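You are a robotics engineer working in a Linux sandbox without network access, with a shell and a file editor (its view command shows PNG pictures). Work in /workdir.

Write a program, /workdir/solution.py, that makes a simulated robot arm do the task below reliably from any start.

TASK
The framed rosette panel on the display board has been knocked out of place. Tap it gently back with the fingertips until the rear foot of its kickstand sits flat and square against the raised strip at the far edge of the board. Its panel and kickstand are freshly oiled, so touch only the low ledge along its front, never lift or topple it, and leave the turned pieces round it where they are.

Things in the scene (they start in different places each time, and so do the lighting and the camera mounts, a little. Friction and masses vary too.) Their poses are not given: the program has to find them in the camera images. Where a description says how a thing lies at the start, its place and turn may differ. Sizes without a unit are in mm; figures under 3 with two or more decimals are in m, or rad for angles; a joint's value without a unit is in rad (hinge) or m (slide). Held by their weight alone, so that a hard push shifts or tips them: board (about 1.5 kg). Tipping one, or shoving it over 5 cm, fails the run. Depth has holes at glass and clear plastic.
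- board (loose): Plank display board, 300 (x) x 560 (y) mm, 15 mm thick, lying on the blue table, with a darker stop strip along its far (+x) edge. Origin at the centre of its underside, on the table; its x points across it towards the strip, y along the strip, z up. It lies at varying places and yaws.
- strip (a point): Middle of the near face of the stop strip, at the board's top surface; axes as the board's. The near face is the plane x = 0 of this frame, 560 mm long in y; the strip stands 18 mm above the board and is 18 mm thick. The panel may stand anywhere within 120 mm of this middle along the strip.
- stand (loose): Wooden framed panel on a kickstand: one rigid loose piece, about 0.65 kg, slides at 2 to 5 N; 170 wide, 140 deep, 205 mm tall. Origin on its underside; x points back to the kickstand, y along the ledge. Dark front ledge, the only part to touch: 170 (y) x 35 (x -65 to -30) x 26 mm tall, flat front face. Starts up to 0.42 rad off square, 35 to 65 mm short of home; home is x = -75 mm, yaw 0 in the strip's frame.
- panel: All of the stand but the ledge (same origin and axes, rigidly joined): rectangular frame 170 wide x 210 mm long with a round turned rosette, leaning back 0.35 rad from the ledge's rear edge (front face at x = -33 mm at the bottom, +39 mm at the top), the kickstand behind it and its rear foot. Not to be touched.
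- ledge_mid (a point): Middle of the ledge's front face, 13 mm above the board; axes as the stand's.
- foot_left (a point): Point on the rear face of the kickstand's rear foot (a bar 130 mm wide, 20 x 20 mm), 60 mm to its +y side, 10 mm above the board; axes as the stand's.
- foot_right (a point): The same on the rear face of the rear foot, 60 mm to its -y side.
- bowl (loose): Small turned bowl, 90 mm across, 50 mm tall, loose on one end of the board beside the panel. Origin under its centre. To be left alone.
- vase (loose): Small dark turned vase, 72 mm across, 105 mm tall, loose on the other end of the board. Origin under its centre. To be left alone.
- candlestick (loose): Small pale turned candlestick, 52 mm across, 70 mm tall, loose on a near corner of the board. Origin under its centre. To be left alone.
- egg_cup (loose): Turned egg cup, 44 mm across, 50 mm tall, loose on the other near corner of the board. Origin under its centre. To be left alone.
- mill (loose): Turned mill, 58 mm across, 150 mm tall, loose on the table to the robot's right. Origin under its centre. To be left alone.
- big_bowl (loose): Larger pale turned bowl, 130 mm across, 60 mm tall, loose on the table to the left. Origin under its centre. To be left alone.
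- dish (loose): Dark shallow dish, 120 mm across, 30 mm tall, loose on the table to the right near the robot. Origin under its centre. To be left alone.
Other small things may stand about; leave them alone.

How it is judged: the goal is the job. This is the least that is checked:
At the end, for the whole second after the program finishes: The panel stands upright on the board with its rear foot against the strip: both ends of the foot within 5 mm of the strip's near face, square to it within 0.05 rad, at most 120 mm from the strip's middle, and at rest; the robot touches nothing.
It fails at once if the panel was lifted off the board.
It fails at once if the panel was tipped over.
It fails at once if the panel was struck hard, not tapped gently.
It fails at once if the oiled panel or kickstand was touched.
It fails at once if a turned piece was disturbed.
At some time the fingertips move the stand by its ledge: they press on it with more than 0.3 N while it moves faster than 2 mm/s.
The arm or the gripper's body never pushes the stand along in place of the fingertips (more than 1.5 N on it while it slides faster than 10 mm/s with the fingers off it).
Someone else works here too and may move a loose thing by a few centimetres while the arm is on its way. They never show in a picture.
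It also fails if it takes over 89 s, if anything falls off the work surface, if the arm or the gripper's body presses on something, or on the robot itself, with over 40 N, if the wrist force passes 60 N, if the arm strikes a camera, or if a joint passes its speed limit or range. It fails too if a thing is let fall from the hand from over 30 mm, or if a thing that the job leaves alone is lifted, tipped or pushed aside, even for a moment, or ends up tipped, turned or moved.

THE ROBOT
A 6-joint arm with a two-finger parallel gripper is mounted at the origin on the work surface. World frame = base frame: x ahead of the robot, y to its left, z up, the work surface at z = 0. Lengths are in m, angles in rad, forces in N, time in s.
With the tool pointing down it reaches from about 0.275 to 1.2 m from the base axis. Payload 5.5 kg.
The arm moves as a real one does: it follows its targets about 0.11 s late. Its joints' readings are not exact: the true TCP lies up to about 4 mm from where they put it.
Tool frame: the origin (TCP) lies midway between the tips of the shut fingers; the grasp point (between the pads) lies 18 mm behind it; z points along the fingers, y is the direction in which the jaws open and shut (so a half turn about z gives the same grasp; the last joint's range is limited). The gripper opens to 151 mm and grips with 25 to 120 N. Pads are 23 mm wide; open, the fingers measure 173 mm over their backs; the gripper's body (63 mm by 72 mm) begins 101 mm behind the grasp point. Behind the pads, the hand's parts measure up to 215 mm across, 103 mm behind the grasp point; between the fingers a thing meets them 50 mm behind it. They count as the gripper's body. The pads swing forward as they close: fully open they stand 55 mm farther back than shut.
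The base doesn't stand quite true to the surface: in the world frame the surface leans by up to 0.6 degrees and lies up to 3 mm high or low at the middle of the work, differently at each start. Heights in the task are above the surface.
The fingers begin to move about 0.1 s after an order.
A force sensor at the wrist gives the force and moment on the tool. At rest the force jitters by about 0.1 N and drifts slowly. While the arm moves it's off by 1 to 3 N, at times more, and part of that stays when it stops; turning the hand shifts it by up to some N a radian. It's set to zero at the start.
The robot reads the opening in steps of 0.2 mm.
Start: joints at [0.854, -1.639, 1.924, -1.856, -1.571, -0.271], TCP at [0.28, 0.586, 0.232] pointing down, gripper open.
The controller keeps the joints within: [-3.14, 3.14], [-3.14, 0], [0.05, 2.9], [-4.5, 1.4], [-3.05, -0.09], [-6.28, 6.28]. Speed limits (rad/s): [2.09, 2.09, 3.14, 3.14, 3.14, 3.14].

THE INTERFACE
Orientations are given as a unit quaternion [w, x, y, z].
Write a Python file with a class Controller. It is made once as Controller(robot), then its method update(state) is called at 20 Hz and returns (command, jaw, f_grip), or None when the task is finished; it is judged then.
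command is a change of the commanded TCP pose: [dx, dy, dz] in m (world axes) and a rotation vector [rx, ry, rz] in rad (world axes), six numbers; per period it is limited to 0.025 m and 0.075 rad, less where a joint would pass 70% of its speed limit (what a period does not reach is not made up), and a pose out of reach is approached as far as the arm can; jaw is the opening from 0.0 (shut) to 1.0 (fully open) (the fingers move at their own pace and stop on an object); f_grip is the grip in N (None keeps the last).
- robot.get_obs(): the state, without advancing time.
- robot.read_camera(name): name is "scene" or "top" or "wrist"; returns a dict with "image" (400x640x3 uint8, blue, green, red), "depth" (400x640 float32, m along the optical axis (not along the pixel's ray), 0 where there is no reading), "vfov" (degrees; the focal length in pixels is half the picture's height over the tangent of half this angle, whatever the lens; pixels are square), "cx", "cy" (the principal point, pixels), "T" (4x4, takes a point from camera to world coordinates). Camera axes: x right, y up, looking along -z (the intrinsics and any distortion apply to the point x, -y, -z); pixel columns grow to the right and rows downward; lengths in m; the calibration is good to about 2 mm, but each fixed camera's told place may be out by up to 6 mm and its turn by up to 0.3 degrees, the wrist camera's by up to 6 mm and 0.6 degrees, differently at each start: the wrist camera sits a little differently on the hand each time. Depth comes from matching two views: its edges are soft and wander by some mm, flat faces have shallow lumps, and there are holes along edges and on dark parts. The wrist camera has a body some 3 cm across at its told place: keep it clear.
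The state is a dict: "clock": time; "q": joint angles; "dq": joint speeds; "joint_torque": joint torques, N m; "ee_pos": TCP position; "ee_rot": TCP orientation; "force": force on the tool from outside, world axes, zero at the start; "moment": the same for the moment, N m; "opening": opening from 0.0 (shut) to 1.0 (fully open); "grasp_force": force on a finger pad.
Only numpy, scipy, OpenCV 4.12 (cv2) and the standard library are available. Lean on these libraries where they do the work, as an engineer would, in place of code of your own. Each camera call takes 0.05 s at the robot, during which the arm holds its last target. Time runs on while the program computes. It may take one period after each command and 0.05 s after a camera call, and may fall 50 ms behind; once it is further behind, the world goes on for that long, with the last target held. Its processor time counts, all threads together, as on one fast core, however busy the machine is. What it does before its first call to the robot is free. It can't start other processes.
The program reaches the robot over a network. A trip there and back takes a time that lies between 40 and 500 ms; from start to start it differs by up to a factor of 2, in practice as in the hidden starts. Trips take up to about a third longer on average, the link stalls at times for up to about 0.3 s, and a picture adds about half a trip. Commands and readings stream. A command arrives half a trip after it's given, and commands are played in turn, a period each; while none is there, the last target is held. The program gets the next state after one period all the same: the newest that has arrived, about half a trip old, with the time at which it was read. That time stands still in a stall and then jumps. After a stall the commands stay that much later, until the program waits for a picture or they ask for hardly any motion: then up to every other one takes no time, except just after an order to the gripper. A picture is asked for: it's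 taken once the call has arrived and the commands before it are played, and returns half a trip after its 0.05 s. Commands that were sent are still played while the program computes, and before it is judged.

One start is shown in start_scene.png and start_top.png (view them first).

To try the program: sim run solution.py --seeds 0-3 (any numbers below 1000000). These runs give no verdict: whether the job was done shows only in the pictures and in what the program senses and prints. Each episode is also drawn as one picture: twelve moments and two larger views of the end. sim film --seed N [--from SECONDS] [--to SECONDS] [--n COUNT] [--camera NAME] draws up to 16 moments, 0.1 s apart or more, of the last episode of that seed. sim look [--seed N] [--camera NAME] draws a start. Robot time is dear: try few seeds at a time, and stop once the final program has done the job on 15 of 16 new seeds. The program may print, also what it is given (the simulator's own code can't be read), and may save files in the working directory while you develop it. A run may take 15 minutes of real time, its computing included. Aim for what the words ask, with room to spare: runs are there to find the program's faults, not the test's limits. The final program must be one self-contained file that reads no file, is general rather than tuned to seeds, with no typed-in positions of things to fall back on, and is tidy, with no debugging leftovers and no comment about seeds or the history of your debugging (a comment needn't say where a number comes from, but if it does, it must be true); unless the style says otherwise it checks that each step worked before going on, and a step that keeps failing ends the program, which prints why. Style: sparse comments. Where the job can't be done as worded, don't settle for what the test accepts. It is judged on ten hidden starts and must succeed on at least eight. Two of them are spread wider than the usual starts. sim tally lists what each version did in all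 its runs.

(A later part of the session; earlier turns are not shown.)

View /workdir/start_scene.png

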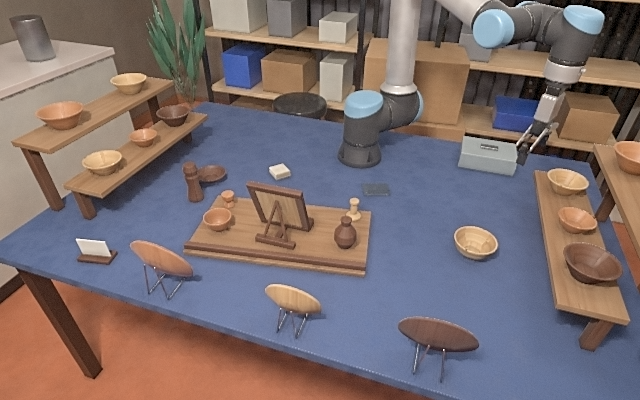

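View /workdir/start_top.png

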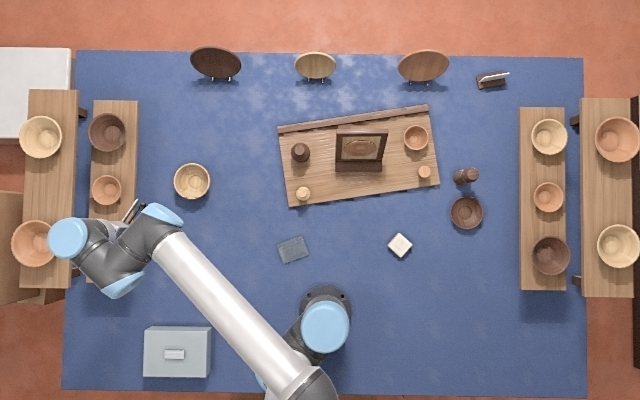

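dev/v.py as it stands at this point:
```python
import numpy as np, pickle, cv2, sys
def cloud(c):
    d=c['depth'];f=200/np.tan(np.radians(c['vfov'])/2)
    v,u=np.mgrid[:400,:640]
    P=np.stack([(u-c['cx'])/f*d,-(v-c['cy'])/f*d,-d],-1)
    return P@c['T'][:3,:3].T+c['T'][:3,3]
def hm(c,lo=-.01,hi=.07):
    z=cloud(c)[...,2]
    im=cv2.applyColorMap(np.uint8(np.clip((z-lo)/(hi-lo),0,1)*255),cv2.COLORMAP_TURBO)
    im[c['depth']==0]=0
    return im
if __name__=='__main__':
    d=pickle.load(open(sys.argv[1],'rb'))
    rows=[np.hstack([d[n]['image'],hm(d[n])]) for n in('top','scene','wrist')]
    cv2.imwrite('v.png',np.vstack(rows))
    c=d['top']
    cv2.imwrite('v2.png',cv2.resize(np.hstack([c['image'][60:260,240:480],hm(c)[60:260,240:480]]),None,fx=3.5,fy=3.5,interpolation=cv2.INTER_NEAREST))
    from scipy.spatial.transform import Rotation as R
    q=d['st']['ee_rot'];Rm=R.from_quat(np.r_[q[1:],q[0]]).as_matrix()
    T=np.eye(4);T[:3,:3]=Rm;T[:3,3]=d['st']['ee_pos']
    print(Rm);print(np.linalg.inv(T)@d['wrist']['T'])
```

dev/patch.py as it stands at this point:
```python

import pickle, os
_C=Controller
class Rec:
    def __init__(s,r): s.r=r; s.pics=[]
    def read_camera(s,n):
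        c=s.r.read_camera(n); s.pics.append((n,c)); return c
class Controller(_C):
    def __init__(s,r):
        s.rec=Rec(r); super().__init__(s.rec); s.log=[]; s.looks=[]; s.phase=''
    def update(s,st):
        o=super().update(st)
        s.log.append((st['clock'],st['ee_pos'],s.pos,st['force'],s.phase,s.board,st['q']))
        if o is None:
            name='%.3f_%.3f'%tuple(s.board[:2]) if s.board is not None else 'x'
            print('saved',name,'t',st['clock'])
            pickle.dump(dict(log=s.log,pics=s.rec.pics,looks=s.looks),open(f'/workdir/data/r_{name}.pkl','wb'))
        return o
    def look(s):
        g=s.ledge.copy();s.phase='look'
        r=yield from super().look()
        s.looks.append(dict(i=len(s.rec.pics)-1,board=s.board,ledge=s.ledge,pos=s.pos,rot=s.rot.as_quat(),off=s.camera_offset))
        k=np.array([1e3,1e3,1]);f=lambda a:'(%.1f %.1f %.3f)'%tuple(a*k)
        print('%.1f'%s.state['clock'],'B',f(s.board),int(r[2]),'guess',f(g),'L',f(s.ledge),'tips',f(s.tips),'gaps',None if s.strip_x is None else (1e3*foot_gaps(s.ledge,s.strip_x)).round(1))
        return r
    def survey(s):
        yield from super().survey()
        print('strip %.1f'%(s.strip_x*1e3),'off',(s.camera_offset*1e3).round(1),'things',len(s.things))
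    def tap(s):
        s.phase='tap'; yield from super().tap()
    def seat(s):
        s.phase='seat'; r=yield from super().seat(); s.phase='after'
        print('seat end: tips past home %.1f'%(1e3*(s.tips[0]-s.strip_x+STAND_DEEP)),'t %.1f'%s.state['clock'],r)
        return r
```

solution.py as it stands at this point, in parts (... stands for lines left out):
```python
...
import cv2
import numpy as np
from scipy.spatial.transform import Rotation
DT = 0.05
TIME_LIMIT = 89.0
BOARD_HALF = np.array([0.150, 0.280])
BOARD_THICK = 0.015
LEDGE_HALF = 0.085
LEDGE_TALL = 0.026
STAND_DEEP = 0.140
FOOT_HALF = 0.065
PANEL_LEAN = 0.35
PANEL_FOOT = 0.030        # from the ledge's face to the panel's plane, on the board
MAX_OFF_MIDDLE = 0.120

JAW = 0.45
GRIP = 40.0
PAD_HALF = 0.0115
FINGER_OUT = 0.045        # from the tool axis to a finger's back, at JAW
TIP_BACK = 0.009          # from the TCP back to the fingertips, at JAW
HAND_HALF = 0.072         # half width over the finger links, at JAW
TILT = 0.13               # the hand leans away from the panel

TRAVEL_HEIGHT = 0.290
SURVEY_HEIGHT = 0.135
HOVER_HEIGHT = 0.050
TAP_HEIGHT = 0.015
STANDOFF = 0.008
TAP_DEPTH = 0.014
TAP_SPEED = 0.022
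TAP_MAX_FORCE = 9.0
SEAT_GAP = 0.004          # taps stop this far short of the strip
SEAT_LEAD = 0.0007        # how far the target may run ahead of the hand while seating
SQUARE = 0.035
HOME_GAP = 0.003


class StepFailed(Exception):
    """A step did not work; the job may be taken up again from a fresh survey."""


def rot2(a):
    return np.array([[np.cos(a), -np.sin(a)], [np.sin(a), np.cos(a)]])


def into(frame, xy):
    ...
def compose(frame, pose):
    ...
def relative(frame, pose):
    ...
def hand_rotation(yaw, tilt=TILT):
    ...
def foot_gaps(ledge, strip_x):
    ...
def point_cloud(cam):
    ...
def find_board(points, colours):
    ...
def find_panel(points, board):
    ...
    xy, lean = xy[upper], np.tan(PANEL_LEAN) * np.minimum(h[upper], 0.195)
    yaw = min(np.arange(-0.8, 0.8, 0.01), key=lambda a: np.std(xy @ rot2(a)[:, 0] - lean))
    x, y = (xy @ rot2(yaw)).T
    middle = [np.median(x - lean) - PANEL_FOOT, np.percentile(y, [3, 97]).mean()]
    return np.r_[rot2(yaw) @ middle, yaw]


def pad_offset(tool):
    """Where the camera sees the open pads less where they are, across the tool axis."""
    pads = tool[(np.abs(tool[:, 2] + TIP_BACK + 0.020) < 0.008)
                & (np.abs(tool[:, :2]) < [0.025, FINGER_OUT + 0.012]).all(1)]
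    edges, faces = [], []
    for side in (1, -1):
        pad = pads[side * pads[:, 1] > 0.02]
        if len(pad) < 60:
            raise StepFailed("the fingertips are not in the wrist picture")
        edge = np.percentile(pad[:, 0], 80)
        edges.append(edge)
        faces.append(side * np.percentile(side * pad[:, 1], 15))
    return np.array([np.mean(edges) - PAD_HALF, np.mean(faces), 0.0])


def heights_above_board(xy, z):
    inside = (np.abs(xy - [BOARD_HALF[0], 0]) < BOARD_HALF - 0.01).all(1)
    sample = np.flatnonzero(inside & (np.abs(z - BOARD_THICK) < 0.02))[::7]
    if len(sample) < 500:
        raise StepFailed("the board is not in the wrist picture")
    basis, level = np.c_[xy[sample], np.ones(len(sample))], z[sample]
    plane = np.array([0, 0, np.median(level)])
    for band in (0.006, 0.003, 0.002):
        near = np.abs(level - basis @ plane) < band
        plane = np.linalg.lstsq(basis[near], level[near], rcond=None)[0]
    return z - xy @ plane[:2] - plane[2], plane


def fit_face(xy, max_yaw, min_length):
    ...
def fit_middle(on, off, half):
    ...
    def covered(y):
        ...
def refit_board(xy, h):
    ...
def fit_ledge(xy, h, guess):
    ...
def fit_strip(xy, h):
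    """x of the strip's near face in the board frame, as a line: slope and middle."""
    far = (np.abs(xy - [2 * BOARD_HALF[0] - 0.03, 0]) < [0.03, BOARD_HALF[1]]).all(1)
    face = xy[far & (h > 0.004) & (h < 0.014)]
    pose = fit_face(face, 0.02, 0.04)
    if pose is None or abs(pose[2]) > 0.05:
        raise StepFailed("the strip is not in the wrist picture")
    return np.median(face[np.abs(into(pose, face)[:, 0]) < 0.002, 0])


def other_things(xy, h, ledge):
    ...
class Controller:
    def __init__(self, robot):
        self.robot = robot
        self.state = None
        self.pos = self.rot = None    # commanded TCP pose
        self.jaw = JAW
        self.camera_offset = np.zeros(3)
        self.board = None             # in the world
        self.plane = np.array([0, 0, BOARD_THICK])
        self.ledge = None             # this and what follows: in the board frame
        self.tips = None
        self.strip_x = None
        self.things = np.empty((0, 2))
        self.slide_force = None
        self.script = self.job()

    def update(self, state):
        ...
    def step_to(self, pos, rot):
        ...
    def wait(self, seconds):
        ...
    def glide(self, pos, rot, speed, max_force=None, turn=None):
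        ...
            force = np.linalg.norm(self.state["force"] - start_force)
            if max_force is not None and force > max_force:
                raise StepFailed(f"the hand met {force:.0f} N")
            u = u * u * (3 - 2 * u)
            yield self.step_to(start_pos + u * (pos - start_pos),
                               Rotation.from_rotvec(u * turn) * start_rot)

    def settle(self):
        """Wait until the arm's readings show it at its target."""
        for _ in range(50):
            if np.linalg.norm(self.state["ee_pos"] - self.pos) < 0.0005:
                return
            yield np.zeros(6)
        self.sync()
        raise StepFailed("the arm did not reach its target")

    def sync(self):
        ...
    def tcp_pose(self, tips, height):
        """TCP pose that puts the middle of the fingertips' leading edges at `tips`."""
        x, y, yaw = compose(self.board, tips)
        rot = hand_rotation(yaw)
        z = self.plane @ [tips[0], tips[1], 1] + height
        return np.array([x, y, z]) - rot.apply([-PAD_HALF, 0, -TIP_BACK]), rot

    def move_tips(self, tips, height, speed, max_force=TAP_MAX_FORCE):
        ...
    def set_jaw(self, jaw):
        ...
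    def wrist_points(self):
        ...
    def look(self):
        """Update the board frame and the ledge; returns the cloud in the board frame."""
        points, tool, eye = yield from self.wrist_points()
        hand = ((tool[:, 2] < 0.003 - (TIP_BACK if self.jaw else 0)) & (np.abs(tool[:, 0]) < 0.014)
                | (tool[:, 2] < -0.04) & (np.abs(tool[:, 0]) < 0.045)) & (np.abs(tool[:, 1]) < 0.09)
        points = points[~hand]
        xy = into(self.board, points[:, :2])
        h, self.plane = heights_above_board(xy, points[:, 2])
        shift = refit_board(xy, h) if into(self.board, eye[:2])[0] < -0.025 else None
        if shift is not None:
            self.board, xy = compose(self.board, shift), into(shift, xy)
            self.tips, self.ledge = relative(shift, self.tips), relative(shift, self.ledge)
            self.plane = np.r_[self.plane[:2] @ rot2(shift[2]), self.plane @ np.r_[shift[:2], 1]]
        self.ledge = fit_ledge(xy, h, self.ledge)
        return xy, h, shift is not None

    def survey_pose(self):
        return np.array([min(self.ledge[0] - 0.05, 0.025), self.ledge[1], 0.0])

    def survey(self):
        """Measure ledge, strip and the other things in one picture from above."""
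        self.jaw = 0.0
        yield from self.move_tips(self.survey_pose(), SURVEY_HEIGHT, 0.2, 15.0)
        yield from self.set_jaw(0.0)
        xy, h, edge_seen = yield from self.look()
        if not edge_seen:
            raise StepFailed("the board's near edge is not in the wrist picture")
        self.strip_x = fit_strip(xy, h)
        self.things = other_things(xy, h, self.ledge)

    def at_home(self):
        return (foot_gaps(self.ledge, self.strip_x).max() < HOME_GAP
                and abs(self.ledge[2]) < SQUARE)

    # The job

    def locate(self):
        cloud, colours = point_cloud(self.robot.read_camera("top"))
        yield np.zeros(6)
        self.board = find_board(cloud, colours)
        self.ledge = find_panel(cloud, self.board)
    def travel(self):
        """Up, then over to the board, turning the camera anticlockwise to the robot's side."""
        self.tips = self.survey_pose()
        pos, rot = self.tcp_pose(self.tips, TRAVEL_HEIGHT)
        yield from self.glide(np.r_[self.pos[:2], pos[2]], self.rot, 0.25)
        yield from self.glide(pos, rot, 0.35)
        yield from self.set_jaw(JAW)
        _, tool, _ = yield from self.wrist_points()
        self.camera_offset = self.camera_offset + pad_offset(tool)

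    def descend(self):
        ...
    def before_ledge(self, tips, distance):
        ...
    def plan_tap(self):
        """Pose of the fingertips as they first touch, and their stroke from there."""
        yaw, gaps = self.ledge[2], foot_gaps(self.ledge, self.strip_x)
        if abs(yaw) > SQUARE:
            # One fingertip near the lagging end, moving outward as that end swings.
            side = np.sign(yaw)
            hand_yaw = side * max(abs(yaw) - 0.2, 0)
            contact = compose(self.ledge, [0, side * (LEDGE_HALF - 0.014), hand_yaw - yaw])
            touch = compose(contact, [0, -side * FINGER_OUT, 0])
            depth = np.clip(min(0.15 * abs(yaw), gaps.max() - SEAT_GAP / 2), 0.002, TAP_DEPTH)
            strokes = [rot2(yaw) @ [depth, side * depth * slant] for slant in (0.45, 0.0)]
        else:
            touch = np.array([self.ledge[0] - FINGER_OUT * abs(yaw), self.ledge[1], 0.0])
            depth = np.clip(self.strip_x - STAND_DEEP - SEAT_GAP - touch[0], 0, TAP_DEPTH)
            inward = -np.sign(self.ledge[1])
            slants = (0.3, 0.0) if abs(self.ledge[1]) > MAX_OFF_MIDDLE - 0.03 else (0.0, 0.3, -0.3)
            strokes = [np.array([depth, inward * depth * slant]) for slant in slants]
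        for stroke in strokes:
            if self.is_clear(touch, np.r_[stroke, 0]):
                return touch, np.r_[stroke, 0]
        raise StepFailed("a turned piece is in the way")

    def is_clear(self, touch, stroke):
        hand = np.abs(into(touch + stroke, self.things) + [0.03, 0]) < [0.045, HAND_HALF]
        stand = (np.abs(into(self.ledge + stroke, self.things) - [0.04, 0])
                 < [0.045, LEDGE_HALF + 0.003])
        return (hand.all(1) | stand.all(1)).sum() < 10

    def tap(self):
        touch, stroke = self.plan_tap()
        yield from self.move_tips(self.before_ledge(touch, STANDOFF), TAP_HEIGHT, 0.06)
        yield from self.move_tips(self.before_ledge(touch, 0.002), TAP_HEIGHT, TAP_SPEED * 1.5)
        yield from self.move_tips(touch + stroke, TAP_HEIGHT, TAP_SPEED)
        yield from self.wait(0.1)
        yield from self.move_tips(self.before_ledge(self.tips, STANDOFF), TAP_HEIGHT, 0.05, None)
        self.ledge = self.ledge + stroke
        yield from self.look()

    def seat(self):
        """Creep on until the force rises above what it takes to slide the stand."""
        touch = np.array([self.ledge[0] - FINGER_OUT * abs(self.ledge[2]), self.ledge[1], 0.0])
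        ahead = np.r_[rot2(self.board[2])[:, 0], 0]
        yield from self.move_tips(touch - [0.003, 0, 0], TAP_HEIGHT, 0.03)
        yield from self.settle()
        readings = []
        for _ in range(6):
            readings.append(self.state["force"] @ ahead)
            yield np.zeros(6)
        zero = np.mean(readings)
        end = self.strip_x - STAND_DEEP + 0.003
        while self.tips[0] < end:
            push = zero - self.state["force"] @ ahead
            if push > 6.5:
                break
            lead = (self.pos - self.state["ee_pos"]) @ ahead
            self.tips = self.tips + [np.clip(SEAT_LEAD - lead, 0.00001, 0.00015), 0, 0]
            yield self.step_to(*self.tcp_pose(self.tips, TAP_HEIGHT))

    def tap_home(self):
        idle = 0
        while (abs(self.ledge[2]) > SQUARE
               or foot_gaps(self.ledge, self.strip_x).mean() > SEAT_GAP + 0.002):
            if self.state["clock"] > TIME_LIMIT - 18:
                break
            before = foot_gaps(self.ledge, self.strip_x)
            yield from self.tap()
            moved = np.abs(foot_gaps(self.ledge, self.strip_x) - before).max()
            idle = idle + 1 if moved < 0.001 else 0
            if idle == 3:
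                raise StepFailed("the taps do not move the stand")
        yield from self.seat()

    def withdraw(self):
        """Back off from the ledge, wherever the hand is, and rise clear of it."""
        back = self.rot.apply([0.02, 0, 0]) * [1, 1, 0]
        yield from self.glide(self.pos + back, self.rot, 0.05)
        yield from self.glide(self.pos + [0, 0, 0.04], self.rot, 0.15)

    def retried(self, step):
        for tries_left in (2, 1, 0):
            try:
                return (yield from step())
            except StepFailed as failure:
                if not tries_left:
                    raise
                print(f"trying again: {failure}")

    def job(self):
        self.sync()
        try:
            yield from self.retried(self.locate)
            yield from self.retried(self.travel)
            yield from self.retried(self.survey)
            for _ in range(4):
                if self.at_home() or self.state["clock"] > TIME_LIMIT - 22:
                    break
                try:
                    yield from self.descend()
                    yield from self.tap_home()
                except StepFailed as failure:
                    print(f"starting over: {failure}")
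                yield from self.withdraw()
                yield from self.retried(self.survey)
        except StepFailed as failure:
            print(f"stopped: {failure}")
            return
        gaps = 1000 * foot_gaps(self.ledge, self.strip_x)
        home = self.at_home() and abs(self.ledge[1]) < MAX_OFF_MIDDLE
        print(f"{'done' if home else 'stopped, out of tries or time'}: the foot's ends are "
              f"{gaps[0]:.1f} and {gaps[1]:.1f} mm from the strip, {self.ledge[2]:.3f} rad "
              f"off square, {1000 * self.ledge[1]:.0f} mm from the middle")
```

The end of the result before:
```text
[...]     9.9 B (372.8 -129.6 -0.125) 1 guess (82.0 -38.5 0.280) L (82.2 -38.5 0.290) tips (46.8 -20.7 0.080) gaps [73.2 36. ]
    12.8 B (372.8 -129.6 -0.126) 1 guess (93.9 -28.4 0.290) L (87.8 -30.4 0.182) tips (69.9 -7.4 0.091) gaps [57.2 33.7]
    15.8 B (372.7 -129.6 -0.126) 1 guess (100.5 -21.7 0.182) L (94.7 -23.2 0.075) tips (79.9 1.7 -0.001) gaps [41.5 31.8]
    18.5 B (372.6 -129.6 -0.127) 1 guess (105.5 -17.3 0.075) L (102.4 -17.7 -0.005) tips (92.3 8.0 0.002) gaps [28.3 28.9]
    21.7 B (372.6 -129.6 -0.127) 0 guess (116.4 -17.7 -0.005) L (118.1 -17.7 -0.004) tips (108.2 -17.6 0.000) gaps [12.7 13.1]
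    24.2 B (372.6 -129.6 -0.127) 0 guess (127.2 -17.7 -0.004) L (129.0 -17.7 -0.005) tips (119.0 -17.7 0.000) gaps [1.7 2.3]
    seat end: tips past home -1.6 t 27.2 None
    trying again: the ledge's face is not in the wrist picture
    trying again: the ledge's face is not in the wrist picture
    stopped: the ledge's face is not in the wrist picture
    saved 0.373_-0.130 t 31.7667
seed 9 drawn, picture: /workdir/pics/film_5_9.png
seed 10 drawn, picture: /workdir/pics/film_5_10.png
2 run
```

```bash
cd /workdir; cat > dev/f.py <<'E'
import sys,pickle;sys.path.insert(0,'dev');sys.path.insert(0,'.')
from v import *
def trace(fn,t0=9):
    d=pickle.load(open(fn,'rb'));L=[l for l in d['log'] if l[0]>t0 and l[5] is not None]
    yaw=L[-1][5][2];a=np.array([np.cos(yaw),np.sin(yaw),0]);b=np.array([-a[1],a[0],0])
    t=np.array([l[0] for l in L]);F=np.array([l[3] for l in L]);P=np.array([l[1] for l in L])
    im=np.full((330,1500,3),255,np.uint8);sx=1500/(t[-1]-t0)
    for f in range(-4,17,2): y=int(260-f*15);cv2.line(im,(0,y),(1500,y),(225,225,225));cv2.putText(im,str(f),(0,y),0,.4,(0,0,0))
    for s in range(int(t0),int(t[-1])): cv2.putText(im,str(s),(int((s-t0)*sx),325),0,.4,(0,0,0))
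    F=F-F[0]
    for v,c in ((-F@a,(0,0,255)),(F@b,(0,160,0)),(F[:,2],(255,0,0)),((P@a-(P@a).max())*200+16,(0,0,0))):
        cv2.polylines(im,[np.int32(np.c_[(t-t0)*sx,260-v*15])],False,c)
    return im,d,a
if __name__=='__main__':
    ims=[];pics=[]
    for fn in sys.argv[1:]:
        im,d,a=trace(fn);ims.append(im)
        pics.append(np.hstack([d['pics'][-4][1]['image'],d['pics'][-1][1]['image'],hm(d['pics'][-1][1])]))
        L=d['log'];k=[i for i,l in enumerate(L) if l[4]=='seat']
        if k:
          for l in L[max(k[0],k[-1]-30):k[-1]+14]: print('%.2f %.2f %.2f %.2f'%(l[0],1e3*l[1]@a,1e3*l[2]@a,-l[3]@a),l[4])
    cv2.imwrite('v.png',np.vstack(ims));cv2.imwrite('v2.png',np.vstack(pics))
E
python3 dev/f.py data/r_0.346_-0.149.pkl data/r_0.373_-0.130.pkl
```

View /workdir/v.png

View /workdir/v2.png

```text
30.93 448.03 448.73 3.13 seat
30.95 448.05 448.75 3.18 seat
31.00 448.10 448.80 3.32 seat
31.07 448.20 448.90 3.23 seat
31.12 448.29 448.99 3.31 seat
31.14 448.32 449.02 3.32 seat
31.19 448.38 449.08 3.48 seat
31.27 448.52 449.22 3.35 seat
31.32 448.59 449.29 3.34 seat
31.37 448.64 449.34 3.49 seat
31.43 448.71 449.41 3.64 seat
31.48 448.78 449.48 3.55 seat
31.52 448.85 449.55 3.53 seat
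31.57 448.91 449.61 3.71 seat
31.62 448.99 449.69 3.49 seat
31.68 449.08 449.78 3.59 seat
31.72 449.15 449.85 3.62 seat
31.77 449.21 449.91 3.64 seat
31.78 449.23 449.93 3.68 seat
31.82 449.29 449.99 3.61 seat
31.88 449.36 450.06 3.69 seat
31.97 449.48 450.18 3.37 seat
32.01 449.55 450.25 3.49 seat
32.07 449.64 450.34 3.36 seat
32.12 449.71 450.41 3.44 seat
32.17 449.77 450.47 3.70 seat
32.22 449.80 450.50 4.20 seat
32.26 449.82 450.52 4.75 seat
32.31 449.85 450.55 5.47 seat
32.34 449.88 450.58 6.19 seat
32.38 449.92 450.62 7.01 seat
32.43 449.95 450.23 8.06 after
32.48 449.99 449.15 8.97 after
32.57 450.03 447.52 10.52 after
32.62 450.05 445.48 11.16 after
32.67 450.07 443.16 11.47 after
32.73 450.08 440.70 12.00 after
32.77 450.02 438.25 10.64 after
32.83 449.81 435.93 4.34 after
32.88 449.21 433.89 0.00 after
32.92 447.96 432.26 0.69 after
32.98 446.20 431.18 0.95 after
33.02 444.09 430.79 0.68 after
33.08 441.79 430.79 1.21 after
25.68 502.08 502.78 -0.61 seat
25.75 502.19 502.89 -0.44 seat
25.78 502.24 502.94 -0.72 seat
25.83 502.33 503.03 -0.73 seat
25.88 502.43 503.13 -0.27 seat
25.94 502.52 503.22 0.82 seat
25.97 502.54 503.24 1.47 seat
26.05 502.67 503.37 1.74 seat
26.08 502.73 503.43 1.61 seat
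26.15 502.84 503.54 1.48 seat
26.19 502.91 503.61 1.46 seat
26.25 503.02 503.72 1.58 seat
26.27 503.03 503.73 1.66 seat
26.27 503.03 503.74 1.66 seat
26.27 503.03 503.75 1.66 seat
26.44 503.36 503.90 1.59 seat
26.49 503.42 504.05 1.50 seat
26.54 503.47 504.17 1.32 seat
26.60 503.54 504.24 1.38 seat
26.65 503.61 504.31 1.53 seat
26.69 503.67 504.37 1.44 seat
26.75 503.80 504.50 1.63 seat
26.79 503.91 504.61 1.30 seat
26.84 503.99 504.69 1.74 seat
26.88 504.06 504.76 1.67 seat
26.92 504.10 504.80 1.56 seat
27.00 504.25 504.95 1.76 seat
27.04 504.31 505.01 2.73 seat
27.10 504.36 505.06 3.94 seat
27.13 504.39 505.09 4.57 seat
27.18 504.41 505.11 5.27 seat
27.21 504.44 504.72 5.82 after
27.30 504.50 503.64 8.04 after
27.35 504.53 502.02 8.82 after
27.38 504.55 499.97 9.36 after
27.45 504.56 497.65 9.90 after
27.49 504.51 495.20 8.28 after
27.54 504.29 492.74 2.30 after
27.58 503.87 490.42 -0.97 after
27.62 503.15 488.38 -1.11 after
27.70 500.36 486.75 -0.89 after
27.75 498.21 485.67 -0.96 after
27.78 496.67 485.28 -0.84 after
27.82 495.10 485.28 -0.81 after
```

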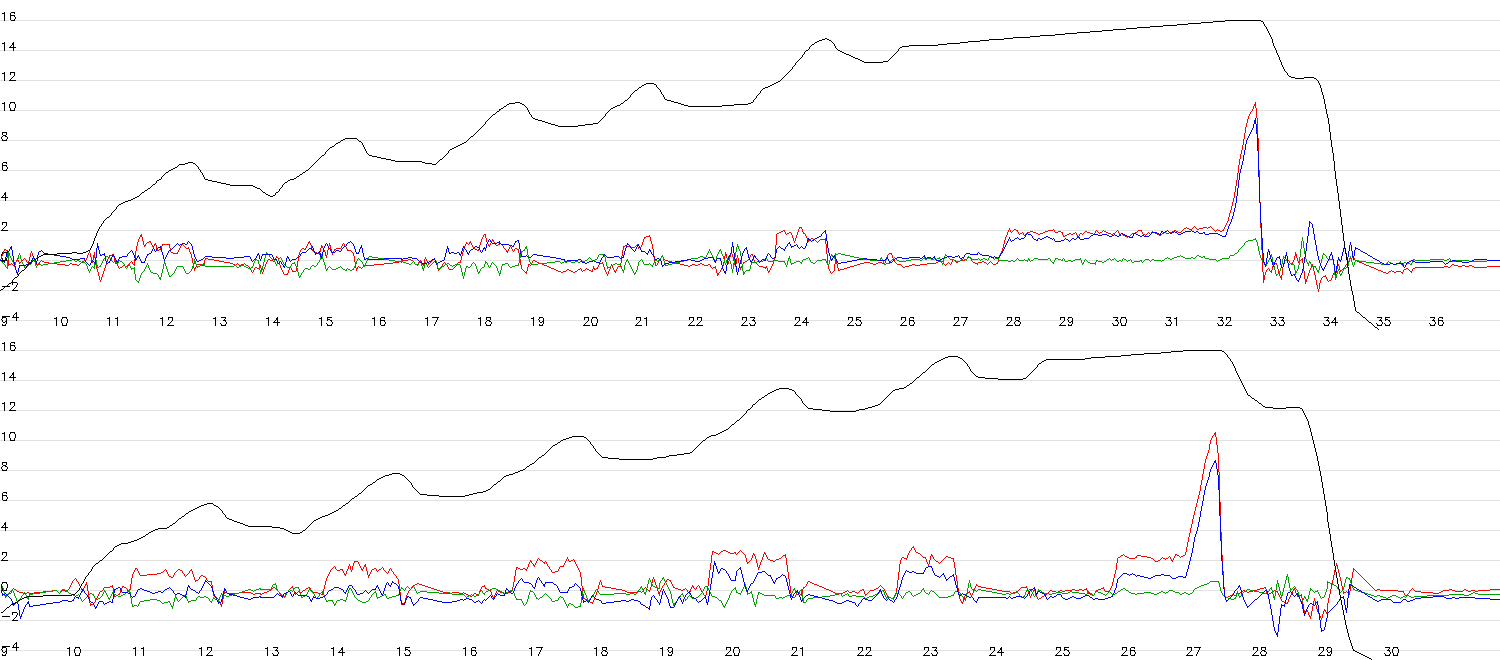

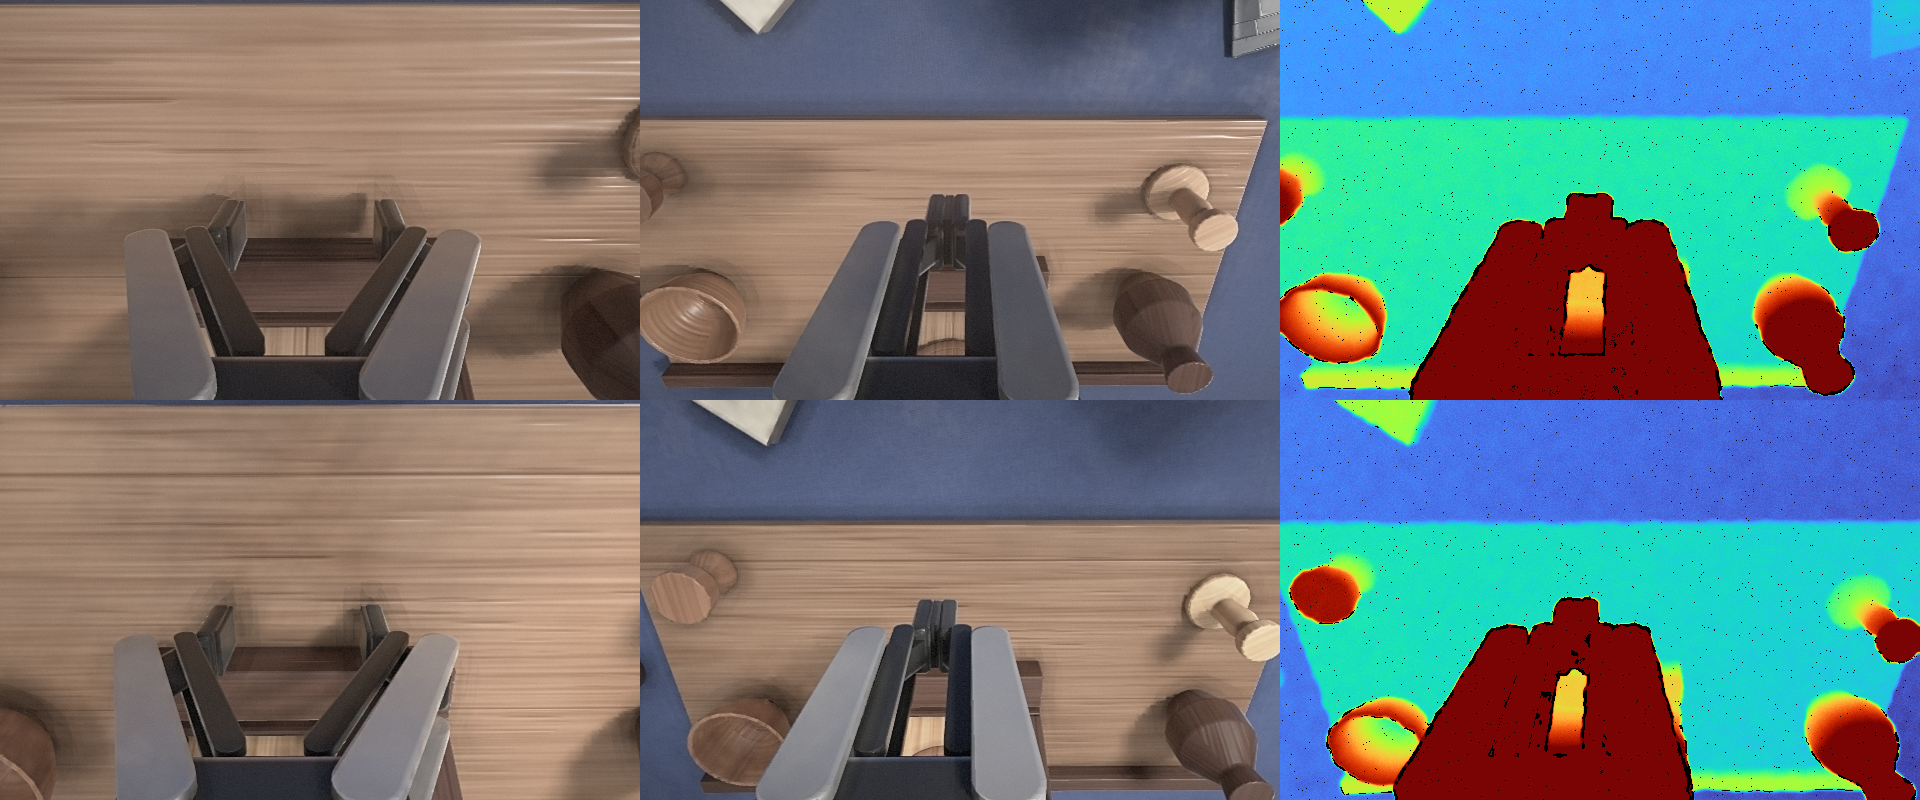

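```bash
cd /workdir; cat > dev/t5.py <<'E'
import sys,pickle;sys.path.insert(0,'dev');sys.path.insert(0,'.')
from solution import *
def plot(P,xr,yr,s):
    W,H=int((xr[1]-xr[0])*s),int((yr[1]-yr[0])*s)
    im=np.full((H,W,3),255,np.uint8)
    for x in np.arange(np.ceil(xr[0]/10)*10,xr[1],10): cv2.line(im,(int((x-xr[0])*s),0),(int((x-xr[0])*s),H),(220,220,220));cv2.putText(im,str(int(x)),(int((x-xr[0])*s),H-3),0,.33,(0,0,200))
    for y in np.arange(np.ceil(yr[0]/10)*10,yr[1],10): cv2.line(im,(0,int((yr[1]-y)*s)),(W,int((yr[1]-y)*s)),(220,220,220));cv2.putText(im,str(int(y)),(0,int((yr[1]-y)*s)),0,.33,(0,0,200))
    u=((P[:,0]-xr[0])*s).astype(int);v=((yr[1]-P[:,1])*s).astype(int);k=(u>=0)&(u<W)&(v>=0)&(v<H)
    im[v[k],u[k]]=0
    return im
rows=[]
for fn in sys.argv[1:]:
    d=pickle.load(open(fn,'rb'));k=d['looks'][-1];c=d['pics'][k['i']][1]
    R=Rotation.from_quat(k['rot']);p=point_cloud(c)[0]-R.apply(k['off'])
    xy=into(k['board'],p[:,:2]);h,_=heights_above_board(xy,p[:,2]);l=np.c_[into(k['ledge'],xy),h]*1e3
    t=(p-k['pos'])@R.as_matrix()*1e3
    rows.append(np.hstack([plot(l[np.abs(l[:,1])<48][:,[0,2]],(-60,40),(-5,95),5),plot(t[np.abs(t[:,0])<14][:,[1,2]]*[1,-1],(-60,60),(-5,95),5),cv2.resize(c['image'][180:280,170:290],None,fx=5,fy=5)]))
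cv2.imwrite('v.png',np.vstack(rows))
E
python3 dev/t5.py data/r_0.346_-0.149.pkl data/r_0.373_-0.130.pkl
```

View /workdir/v.png

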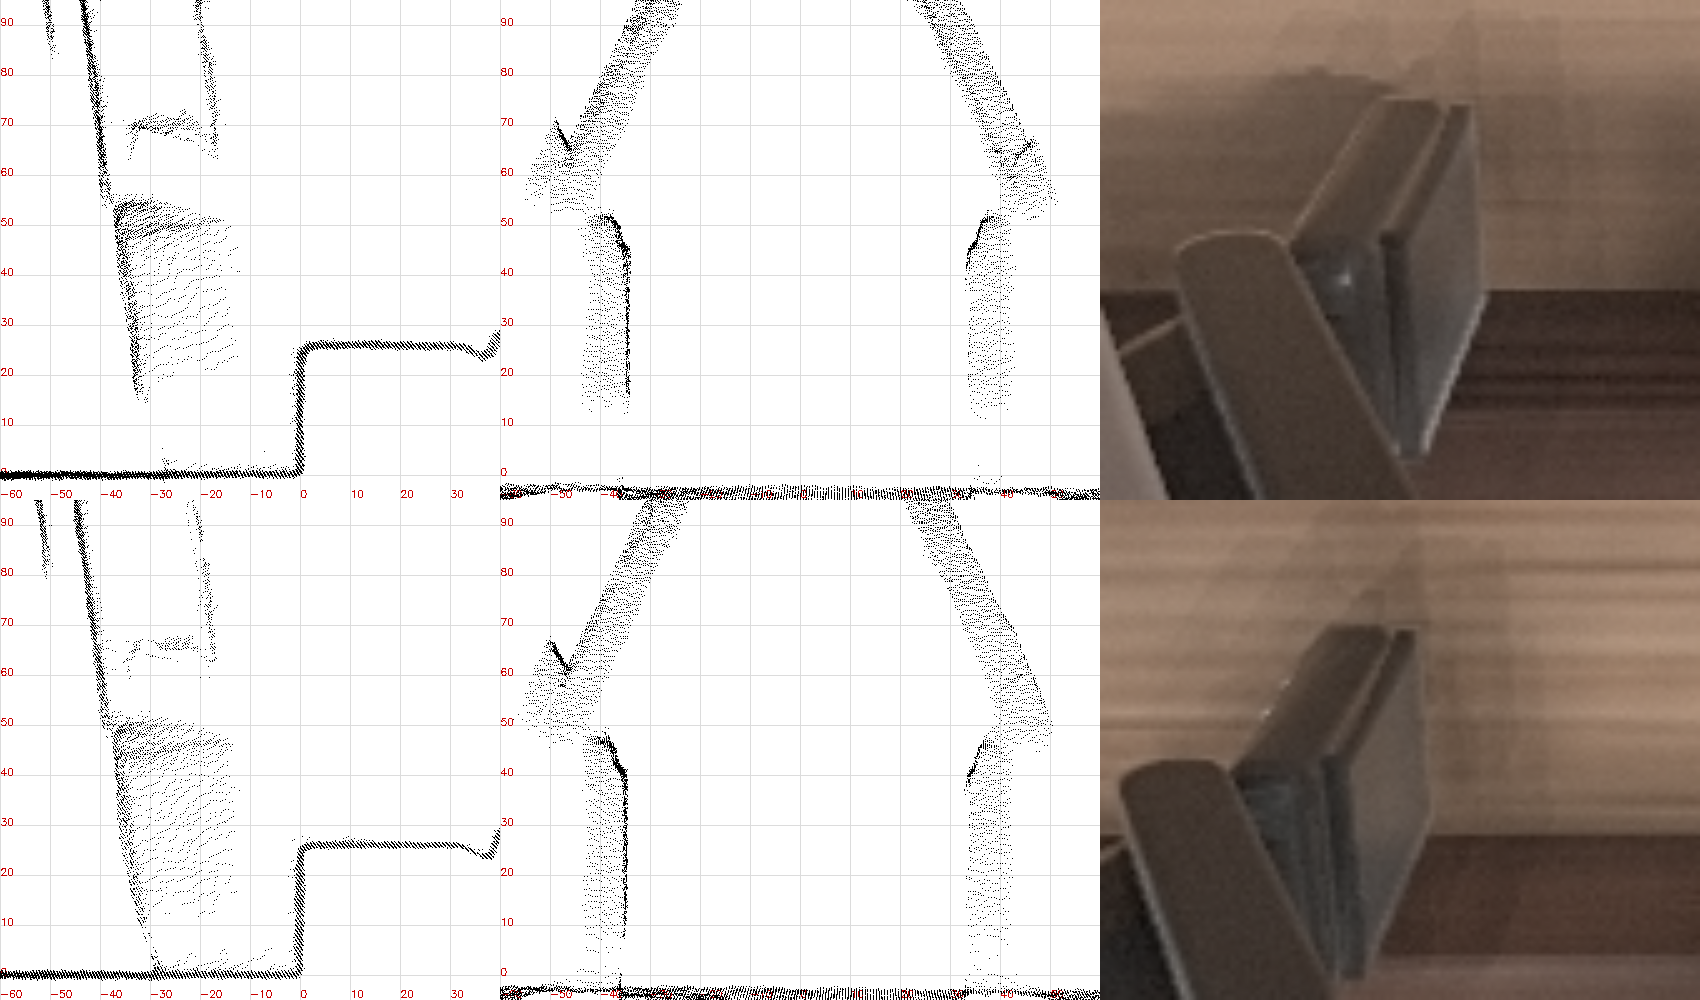

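```bash
cd /workdir; python3 - <<'E'
s=open('solution.py').read()
def rep(a,b):
    global s
    assert s.count(a)==1,a
    s=s.replace(a,b)
def between(a,b,new):
    global s
    i=s.index(a);j=s.index(b,i);s=s[:i]+new+s[j:]
rep("PAD_HALF = 0.0115\n","PAD_HALF = 0.0115\nPAD_LONG = 0.036\n")
rep("SURVEY_HEIGHT = 0.135","SURVEY_HEIGHTS = (0.160, 0.220, 0.280)")
rep("TAP_HEIGHT = 0.015","TAP_HEIGHT = 0.014")
rep("TAP_MAX_FORCE = 9.0","TAP_MAX_FORCE = 11.0")
between("SEAT_LEAD =","\n\nclass StepFailed",'''SEAT_RISE = 2.0           # force over the sliding force that means the strip is met
MAX_SLIDE_FORCE = 5.5
SQUARE = 0.02
HOME_GAP = 0.003
HOME_YAW = 0.03
''')
between("def pad_offset","def heights_above",'''def pad_offset(tool):
    """Where the camera sees the open pads less where they are, in the tool frame."""
    back = -tool[:, 2] - TIP_BACK
    fingers = (np.abs(tool[:, :2]) < [0.025, FINGER_OUT + 0.012]).all(1)
    found = []
    for side in (1, -1):
        finger = fingers & (side * tool[:, 1] > 0.02)
        pad = tool[finger & (np.abs(back - 0.020) < 0.008)]
        if len(pad) < 60:
            raise StepFailed("the fingertips are not in the wrist picture")
        edge = np.percentile(pad[:, 0], 80)
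        face = side * np.percentile(side * pad[:, 1], 15)
        on_face = finger & (np.abs(tool[:, 1] - face) < 0.001) & (back < PAD_LONG + 0.012)
        found.append([edge - PAD_HALF, face, PAD_LONG - np.percentile(back[on_face], 95)])
    offset = np.mean(found, axis=0)
    if np.abs(offset).max() > 0.011:
        raise StepFailed("the fingertips are not where the wrist camera should see them")
    return offset


''')
rep('''"""x of the strip's near face in the board frame, as a line: slope and middle."""''','''"""x of the strip's near face in the board frame."""''')
rep("        self.slide_force = None\n","")
rep("        self.camera_offset = np.zeros(3)\n","        self.camera_offset = np.zeros(3)\n        self.reach = PAD_HALF + 0.001  # from the tool axis to where the tips touch\n")
rep("rot.apply([-PAD_HALF, 0, -TIP_BACK])","rot.apply([-self.reach, 0, -TIP_BACK])")
between("    def glide","    def settle",'''    def glide(self, pos, rot, speed, max_force=None, bow=0.0):
        """Eased move that peaks at about `speed`, straight unless bowed outward by `bow`."""
        start_pos, start_rot, start_force = self.pos, self.rot, self.state["force"]
        turn = (rot * start_rot.inv()).as_rotvec()
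        outward = (pos + start_pos) * [1, 1, 0]
        outward *= bow / np.linalg.norm(outward)
        seconds = 1.5 * max(np.linalg.norm(pos - start_pos) / speed, np.linalg.norm(turn) / 0.9, 0.2)
        for u in np.linspace(0, 1, int(seconds / DT) + 2)[1:]:
            force = np.linalg.norm(self.state["force"] - start_force)
            if max_force is not None and force > max_force:
                raise StepFailed(f"the hand met {force:.0f} N")
            u = u * u * (3 - 2 * u)
            yield self.step_to(start_pos + u * (pos - start_pos) + 4 * u * (1 - u) * outward,
                               Rotation.from_rotvec(u * turn) * start_rot)

''')
rep("        return xy, h, shift is not None\n","        return xy, h\n")
between("    def survey_pose","    def at_home",'''    def survey_pose(self):
        return np.array([min(self.ledge[0] - 0.04, 0.06), self.ledge[1], 0.0])

    def survey(self):
        """Measure ledge, strip and the other things in one picture, from higher up if need be."""
        self.jaw = 0.0
        for height in SURVEY_HEIGHTS:
            try:
                yield from self.move_tips(self.survey_pose(), height, 0.2, 15.0)
                yield from self.set_jaw(0.0)
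                xy, h = yield from self.look()
                self.strip_x = fit_strip(xy, h)
                self.things = other_things(xy, h, self.ledge)
                return
            except StepFailed as failure:
                if height == SURVEY_HEIGHTS[-1] or self.time_left() < 5:
                    raise
                print(f"looking again: {failure}")

''')
rep("and abs(self.ledge[2]) < SQUARE)\n\n    # The job\n","and abs(self.ledge[2]) < HOME_YAW)\n\n    # The job\n\n    def time_left(self):\n        return TIME_LIMIT - self.state[\"clock\"]\n")
rep('''"""Up, then over to the board, turning the camera anticlockwise to the robot's side."""''','''"""Up and over to the board; there, correct the camera's place by the pads."""''')
rep("self.glide(pos, rot, 0.35)","self.glide(pos, rot, 0.3, bow=0.06)")
rep("depth = np.clip(min(0.15 * abs(yaw), gaps.max() - SEAT_GAP / 2), 0.002, TAP_DEPTH)","depth = min(0.15 * abs(yaw), gaps.max() - SEAT_GAP, TAP_DEPTH)")
between("    def tap(self)","    def withdraw",'''    def tap(self):
        touch, stroke = self.plan_tap()
        straight = abs(self.ledge[2]) <= SQUARE
        yield from self.move_tips(self.before_ledge(touch, STANDOFF), TAP_HEIGHT, 0.06)
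        yield from self.move_tips(self.before_ledge(touch, 0.003), TAP_HEIGHT, 0.03)
        yield from self.move_tips(touch + stroke, TAP_HEIGHT, TAP_SPEED)
        yield from self.wait(0.1)
        yield from self.move_tips(self.before_ledge(self.tips, STANDOFF), TAP_HEIGHT, 0.05, None)
        self.ledge = self.ledge + stroke
        yield from self.look()
        further = self.ledge[0] - self.tips[0] - STANDOFF
        if straight and stroke[0] > 0.004 and abs(further) < 0.003:
            self.reach += further

    def seat(self):
        """Creep on until the force rises above what it takes to slide the stand."""
        x, y, yaw = self.ledge
        ahead = np.r_[rot2(self.board[2])[:, 0], 0]
        home = self.strip_x - STAND_DEEP
        start = np.array([x - FINGER_OUT * abs(yaw) - 0.003, y + np.clip(yaw, -0.02, 0.02), 0.0])
        yield from self.move_tips(start - [0.004, 0, 0], TAP_HEIGHT, 0.04)
        yield from self.move_tips(start, TAP_HEIGHT, 0.02)
        yield from self.settle()
        at_rest = []
        for _ in range(6):
            yield np.zeros(6)
            at_rest.append(self.state["force"] @ ahead)
        met_at, sliding = None, []
        while self.tips[0] < home + 0.003 and self.time_left() > 9:
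            push = np.mean(at_rest) - self.state["force"] @ ahead
            reached = self.state["ee_pos"] @ ahead
            if met_at is None and push > 1.0:
                met_at = reached
            if met_at is not None and reached > met_at + 0.0005:
                sliding.append(push)
            if push > SEAT_RISE + (np.median(sliding) if len(sliding) > 4 else MAX_SLIDE_FORCE):
                return
            # Bounding the target's lead bounds the overshoot, whatever the link's delay.
            lead = 0.0008 if self.tips[0] < home - 0.0015 else 0.0003
            advance = np.clip(lead - (self.pos @ ahead - reached), 0.00001, 0.00012)
            self.tips = self.tips + [advance, 0, 0]
            yield self.step_to(*self.tcp_pose(self.tips, TAP_HEIGHT))
        raise StepFailed("the strip was not felt")

    def tap_home(self):
        idle = 0
        while (gaps := foot_gaps(self.ledge, self.strip_x)).max() > SEAT_GAP + 0.0025:
            if self.time_left() < 14:
                raise StepFailed("time is short")
            yield from self.tap()
            moved = np.abs(foot_gaps(self.ledge, self.strip_x) - gaps).max()
            idle = idle + 1 if moved < 0.001 else 0
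            if idle == 3:
                raise StepFailed("the taps do not move the stand")
        yield from self.seat()

''')
rep("yield from self.retried(self.survey)\n            for","yield from self.survey()\n            for")
rep("yield from self.retried(self.survey)","yield from self.survey()")
rep('self.state["clock"] > TIME_LIMIT - 22','self.time_left() < 24')
open('solution.py','w').write(s)
p=open('dev/patch.py').read().replace("int(r[2]),","").replace("'things',len(s.things)","'things',len(s.things),'reach %.1f'%(s.reach*1e3)")
open('dev/patch.py','w').write(p)
E
python3 - <<'E'
import sys,pickle,glob;sys.path.insert(0,'/workdir')
from solution import *
for fn in sorted(glob.glob('/workdir/data/r_*')):
    d=pickle.load(open(fn,'rb'))
    for k in d['looks'][1:]:
        c=d['pics'][k['i']][1];R=Rotation.from_quat(k['rot']);p=point_cloud(c)[0]
        print(fn,(pad_offset((p-k['pos'])@R.as_matrix())*1e3).round(1))
E
cat solution.py dev/patch.py > dev/run.py; sim run dev/run.py --seeds 2-5
```

```text
/workdir/data/r_0.346_-0.149.pkl [ 1.1  4.3 -0.7]
/workdir/data/r_0.346_-0.149.pkl [ 1.1  4.3 -0.7]
/workdir/data/r_0.346_-0.149.pkl [ 1.4  4.3 -0.5]
/workdir/data/r_0.346_-0.149.pkl [ 1.3  4.2 -0.4]
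/workdir/data/r_0.346_-0.149.pkl [ 1.2  4.1 -0.8]
/workdir/data/r_0.346_-0.149.pkl [ 1.2  4.2 -0.5]
/workdir/data/r_0.346_-0.149.pkl [ 1.1  4.3 -0.9]
/workdir/data/r_0.373_-0.130.pkl [-3.2 -1.9  3.7]
/workdir/data/r_0.373_-0.130.pkl [-3.1 -2.   4. ]
/workdir/data/r_0.373_-0.130.pkl [-3.3 -2.1  4.1]
/workdir/data/r_0.373_-0.130.pkl [-3.  -1.8  2.9]
/workdir/data/r_0.373_-0.130.pkl [-3.2 -1.9  3.5]
/workdir/data/r_0.373_-0.130.pkl [-3.1 -2.   3.7]
/workdir/data/r_0.373_-0.130.pkl [-3.1 -1.9  3.3]
seed 2: ran (41.52 s, 0.15 s of it while the program computed)
  peaks (forces smoothed over 0.04 s; joint_speed as a share of its limit): {'wrist_N': 7.19, 'joint_speed': 0.47}
  printed:
    6.3 B (406.8 -16.2 -0.151) guess (84.8 38.7 -0.380) L (86.9 39.5 -0.375) tips (46.6 39.2 0.011) gaps None
    strip 269.7 off [-3.9  3.3 -0.2] things 2988 reach 12.5
    8.1 B (406.6 -16.2 -0.151) guess (86.9 39.5 -0.375) L (86.8 39.7 -0.378) tips (36.4 30.6 -0.174) gaps [28.7 76.7]
    10.0 B (406.6 -16.2 -0.151) guess (86.8 39.7 -0.378) L (86.9 39.6 -0.374) tips (50.1 25.3 -0.178) gaps [28.7 76.2]
    13.1 B (406.7 -16.2 -0.152) guess (97.6 28.7 -0.374) L (90.5 30.7 -0.279) tips (71.9 9.8 -0.174) gaps [26.6 62.4]
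    16.1 B (406.8 -16.2 -0.151) guess (102.3 20.8 -0.279) L (95.0 22.6 -0.184) tips (78.4 -0.4 -0.080) gaps [25.1 48.9]
    19.3 B (406.9 -16.3 -0.152) guess (107.6 13.9 -0.184) L (100.5 16.1 -0.089) tips (86.7 -9.4 0.001) gaps [23.9 35.5]
    22.3 B (406.9 -16.2 -0.151) guess (113.3 8.9 -0.089) L (107.2 9.9 -0.004) tips (99.1 -16.2 -0.001) gaps [22.2 22.7]
    25.6 B (406.9 -16.2 -0.151) guess (121.2 9.9 -0.004) L (121.1 9.9 -0.010) tips (113.0 9.9 0.000) gaps [8.  9.2]
    28.0 B (406.9 -16.2 -0.151) guess (126.1 9.9 -0.010) L (125.5 9.9 -0.007) tips (117.7 10.0 0.000) gaps [3.7 4.6]
    seat end: tips past home 0.2 t 37.3 None
    40.0 B (406.9 -16.3 -0.152) guess (125.5 9.9 -0.007) L (129.9 10.5 -0.004) tips (59.9 9.9 0.000) gaps [-0.6 -0. ]
    strip 269.7 off [-3.9  3.3 -0.2] things 3327 reach 12.4
    done: the foot's ends are -0.5 and -0.0 mm from the strip, -0.004 rad off square, 10 mm from the middle
    saved 0.407_-0.016 t 39.9917
seed 3: ran (38.71 s, 0.14 s of it while the program computed)
  peaks (forces smoothed over 0.04 s; joint_speed as a share of its limit): {'wrist_N': 6.01, 'joint_speed': 0.47}
  printed:
    6.4 B (404.5 1.3 0.027) guess (67.5 16.0 -0.270) L (70.1 14.2 -0.288) tips (25.4 12.2 0.008) gaps None
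    strip 270.7 off [ 0.7  2.  -1.5] things 3168 reach 12.5
    8.2 B (403.8 1.3 0.028) guess (70.1 14.2 -0.288) L (69.8 14.5 -0.288) tips (21.0 0.9 -0.088) gaps [48.2 85. ]
    9.9 B (403.7 1.3 0.028) guess (69.8 14.5 -0.288) L (70.2 16.5 -0.283) tips (34.5 -3.1 -0.088) gaps [47.9 84.2]
    13.0 B (403.7 1.3 0.027) guess (81.9 6.5 -0.283) L (75.4 8.9 -0.187) tips (58.1 -14.5 -0.082) gaps [45.7 69.8]
    15.9 B (403.7 1.3 0.028) guess (88.0 0.1 -0.187) L (81.3 1.7 -0.091) tips (66.9 -23.2 -0.000) gaps [44.1 55.9]
    19.0 B (403.8 1.3 0.027) guess (94.3 -5.7 -0.091) L (88.0 -4.1 0.002) tips (79.8 -30.6 0.001) gaps [42.7 42.5]
    22.2 B (403.7 1.3 0.027) guess (102.0 -4.1 0.002) L (102.3 -4.1 0.001) tips (94.1 -4.2 -0.000) gaps [28.4 28.3]
    25.2 B (403.7 1.3 0.027) guess (116.3 -4.1 0.001) L (116.2 -4.1 -0.006) tips (108.3 -4.1 0.000) gaps [14.  14.8]
    27.9 B (403.7 1.3 0.027) guess (126.9 -4.1 -0.006) L (126.9 -4.1 -0.000) tips (118.7 -4.1 0.000) gaps [3.7 3.7]
    seat end: tips past home -0.2 t 34.6 None
    37.2 B (404.3 2.3 0.027) guess (126.9 -4.1 -0.000) L (130.3 -5.1 0.003) tips (59.3 -5.1 0.000) gaps [0.6 0.1]
    strip 270.4 off [ 0.7  2.  -1.5] things 3511 reach 13.0
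    done: the foot's ends are 0.3 and -0.1 mm from the strip, 0.003 rad off square, -5 mm from the middle
    saved 0.404_0.002 t 37.2417
seed 4: ran (37.58 s, 0.16 s of it while the program computed)
  peaks (forces smoothed over 0.04 s; joint_speed as a share of its limit): {'wrist_N': 6.17, 'joint_speed': 0.47}
  printed:
    6.4 B (451.9 -43.8 -0.147) guess (88.5 11.0 -0.280) L (84.9 9.8 -0.272) tips (40.3 12.4 0.007) gaps None
    strip 270.6 off [1.  1.7 6. ] things 3162 reach 12.5
    8.1 B (451.2 -43.7 -0.148) guess (84.9 9.8 -0.272) L (84.9 10.1 -0.272) tips (36.0 -4.2 -0.071) gaps [33.4 68.3]
    9.9 B (451.1 -43.7 -0.147) guess (84.9 10.1 -0.272) L (85.0 10.1 -0.275) tips (49.9 -8.1 -0.073) gaps [33.2 68.5]
    12.9 B (450.9 -43.6 -0.148) guess (96.8 0.2 -0.275) L (90.0 1.6 -0.174) tips (73.4 -21.1 -0.074) gaps [31.5 54. ]
    15.9 B (450.9 -43.6 -0.147) guess (102.7 -7.1 -0.174) L (95.9 -5.6 -0.076) tips (82.5 -30.7 -0.001) gaps [30.1 40. ]
    18.7 B (450.8 -43.6 -0.147) guess (107.0 -11.6 -0.076) L (101.7 -10.1 0.009) tips (93.7 -36.8 -0.000) gaps [29.5 28.4]
    22.0 B (450.8 -43.6 -0.147) guess (115.7 -10.1 0.009) L (115.4 -10.1 0.013) tips (107.3 -10.2 0.000) gaps [16.1 14.4]
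    24.8 B (450.8 -43.6 -0.147) guess (127.2 -10.1 0.013) L (126.7 -10.1 0.018) tips (118.6 -10.2 0.000) gaps [5.1 2.8]
    seat end: tips past home -0.1 t 33.4 None
    36.1 B (451.7 -44.3 -0.148) guess (126.7 -10.1 0.018) L (130.1 -9.6 0.010) tips (59.0 -9.6 0.000) gaps [ 1.1 -0.1]
    strip 270.6 off [1.  1.7 6. ] things 3322 reach 12.7
    done: the foot's ends are 1.1 and -0.2 mm from the strip, 0.010 rad off square, -10 mm from the middle
    saved 0.452_-0.044 t 36.1083
seed 5: ran (46.62 s, 0.15 s of it while the program computed)
  peaks (forces smoothed over 0.04 s; joint_speed as a share of its limit): {'wrist_N': 5.87, 'joint_speed': 0.4}
  printed:
    6.8 B (408.0 144.6 -0.083) guess (76.7 19.3 -0.410) L (71.2 18.4 -0.384) tips (31.5 17.8 0.013) gaps None
    strip 270.0 off [4.7 3.5 3.7] things 3229 reach 12.5
    8.7 B (407.9 144.6 -0.083) guess (71.2 18.4 -0.384) L (70.9 18.6 -0.379) tips (20.5 9.9 -0.184) gaps [44.9 93.1]
    10.6 B (407.9 144.6 -0.083) guess (70.9 18.6 -0.379) L (71.1 18.6 -0.381) tips (34.1 4.3 -0.179) gaps [44.8 93.1]
    13.7 B (407.8 144.6 -0.083) guess (81.7 7.5 -0.381) L (75.1 10.0 -0.288) tips (56.0 -11.2 -0.182) gaps [42.2 79.1]
    16.8 B (407.9 144.6 -0.083) guess (86.7 -0.0 -0.288) L (80.0 2.9 -0.194) tips (62.7 -21.0 -0.087) gaps [40.1 65.1]
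    19.9 B (408.1 144.6 -0.083) guess (92.5 -6.0 -0.194) L (85.4 -3.8 -0.102) tips (70.8 -29.2 -0.000) gaps [38.7 51.9]
    23.1 B (408.2 144.6 -0.084) guess (98.7 -11.5 -0.102) L (91.8 -9.4 -0.008) tips (83.4 -36.3 0.001) gaps [37.6 38.7]
    26.5 B (408.0 144.6 -0.082) guess (105.8 -9.4 -0.008) L (105.6 -9.5 -0.015) tips (97.7 -9.5 -0.002) gaps [23.4 25.3]
    29.6 B (408.0 144.6 -0.082) guess (119.6 -9.5 -0.015) L (119.0 -9.5 -0.008) tips (111.0 -9.4 0.000) gaps [10.5 11.5]
    32.3 B (408.0 144.6 -0.082) guess (126.3 -9.5 -0.008) L (126.0 -9.5 -0.008) tips (118.0 -9.5 0.000) gaps [3.4 4.5]
    seat end: tips past home 0.0 t 41.1 None
    looking again: the ledge's face is not in the wrist picture
    45.0 B (408.3 145.1 -0.082) guess (125.6 -9.3 -0.006) L (129.7 -10.0 -0.000) tips (60.0 -9.9 -0.001) gaps [0.2 0.3]
    strip 269.9 off [4.7 3.5 3.7] things 2561 reach 12.5
    done: the foot's ends are 0.2 and 0.2 mm from the strip, -0.000 rad off square, -10 mm from the middle
    saved 0.408_0.145 t 45.05
seed 2 drawn, picture: /workdir/pics/film_9_2.png
seed 3 drawn, picture: /workdir/pics/film_9_3.png
seed 4 drawn, picture: /workdir/pics/film_9_4.png
seed 5 drawn, picture: /workdir/pics/film_9_5.png
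4 run
```

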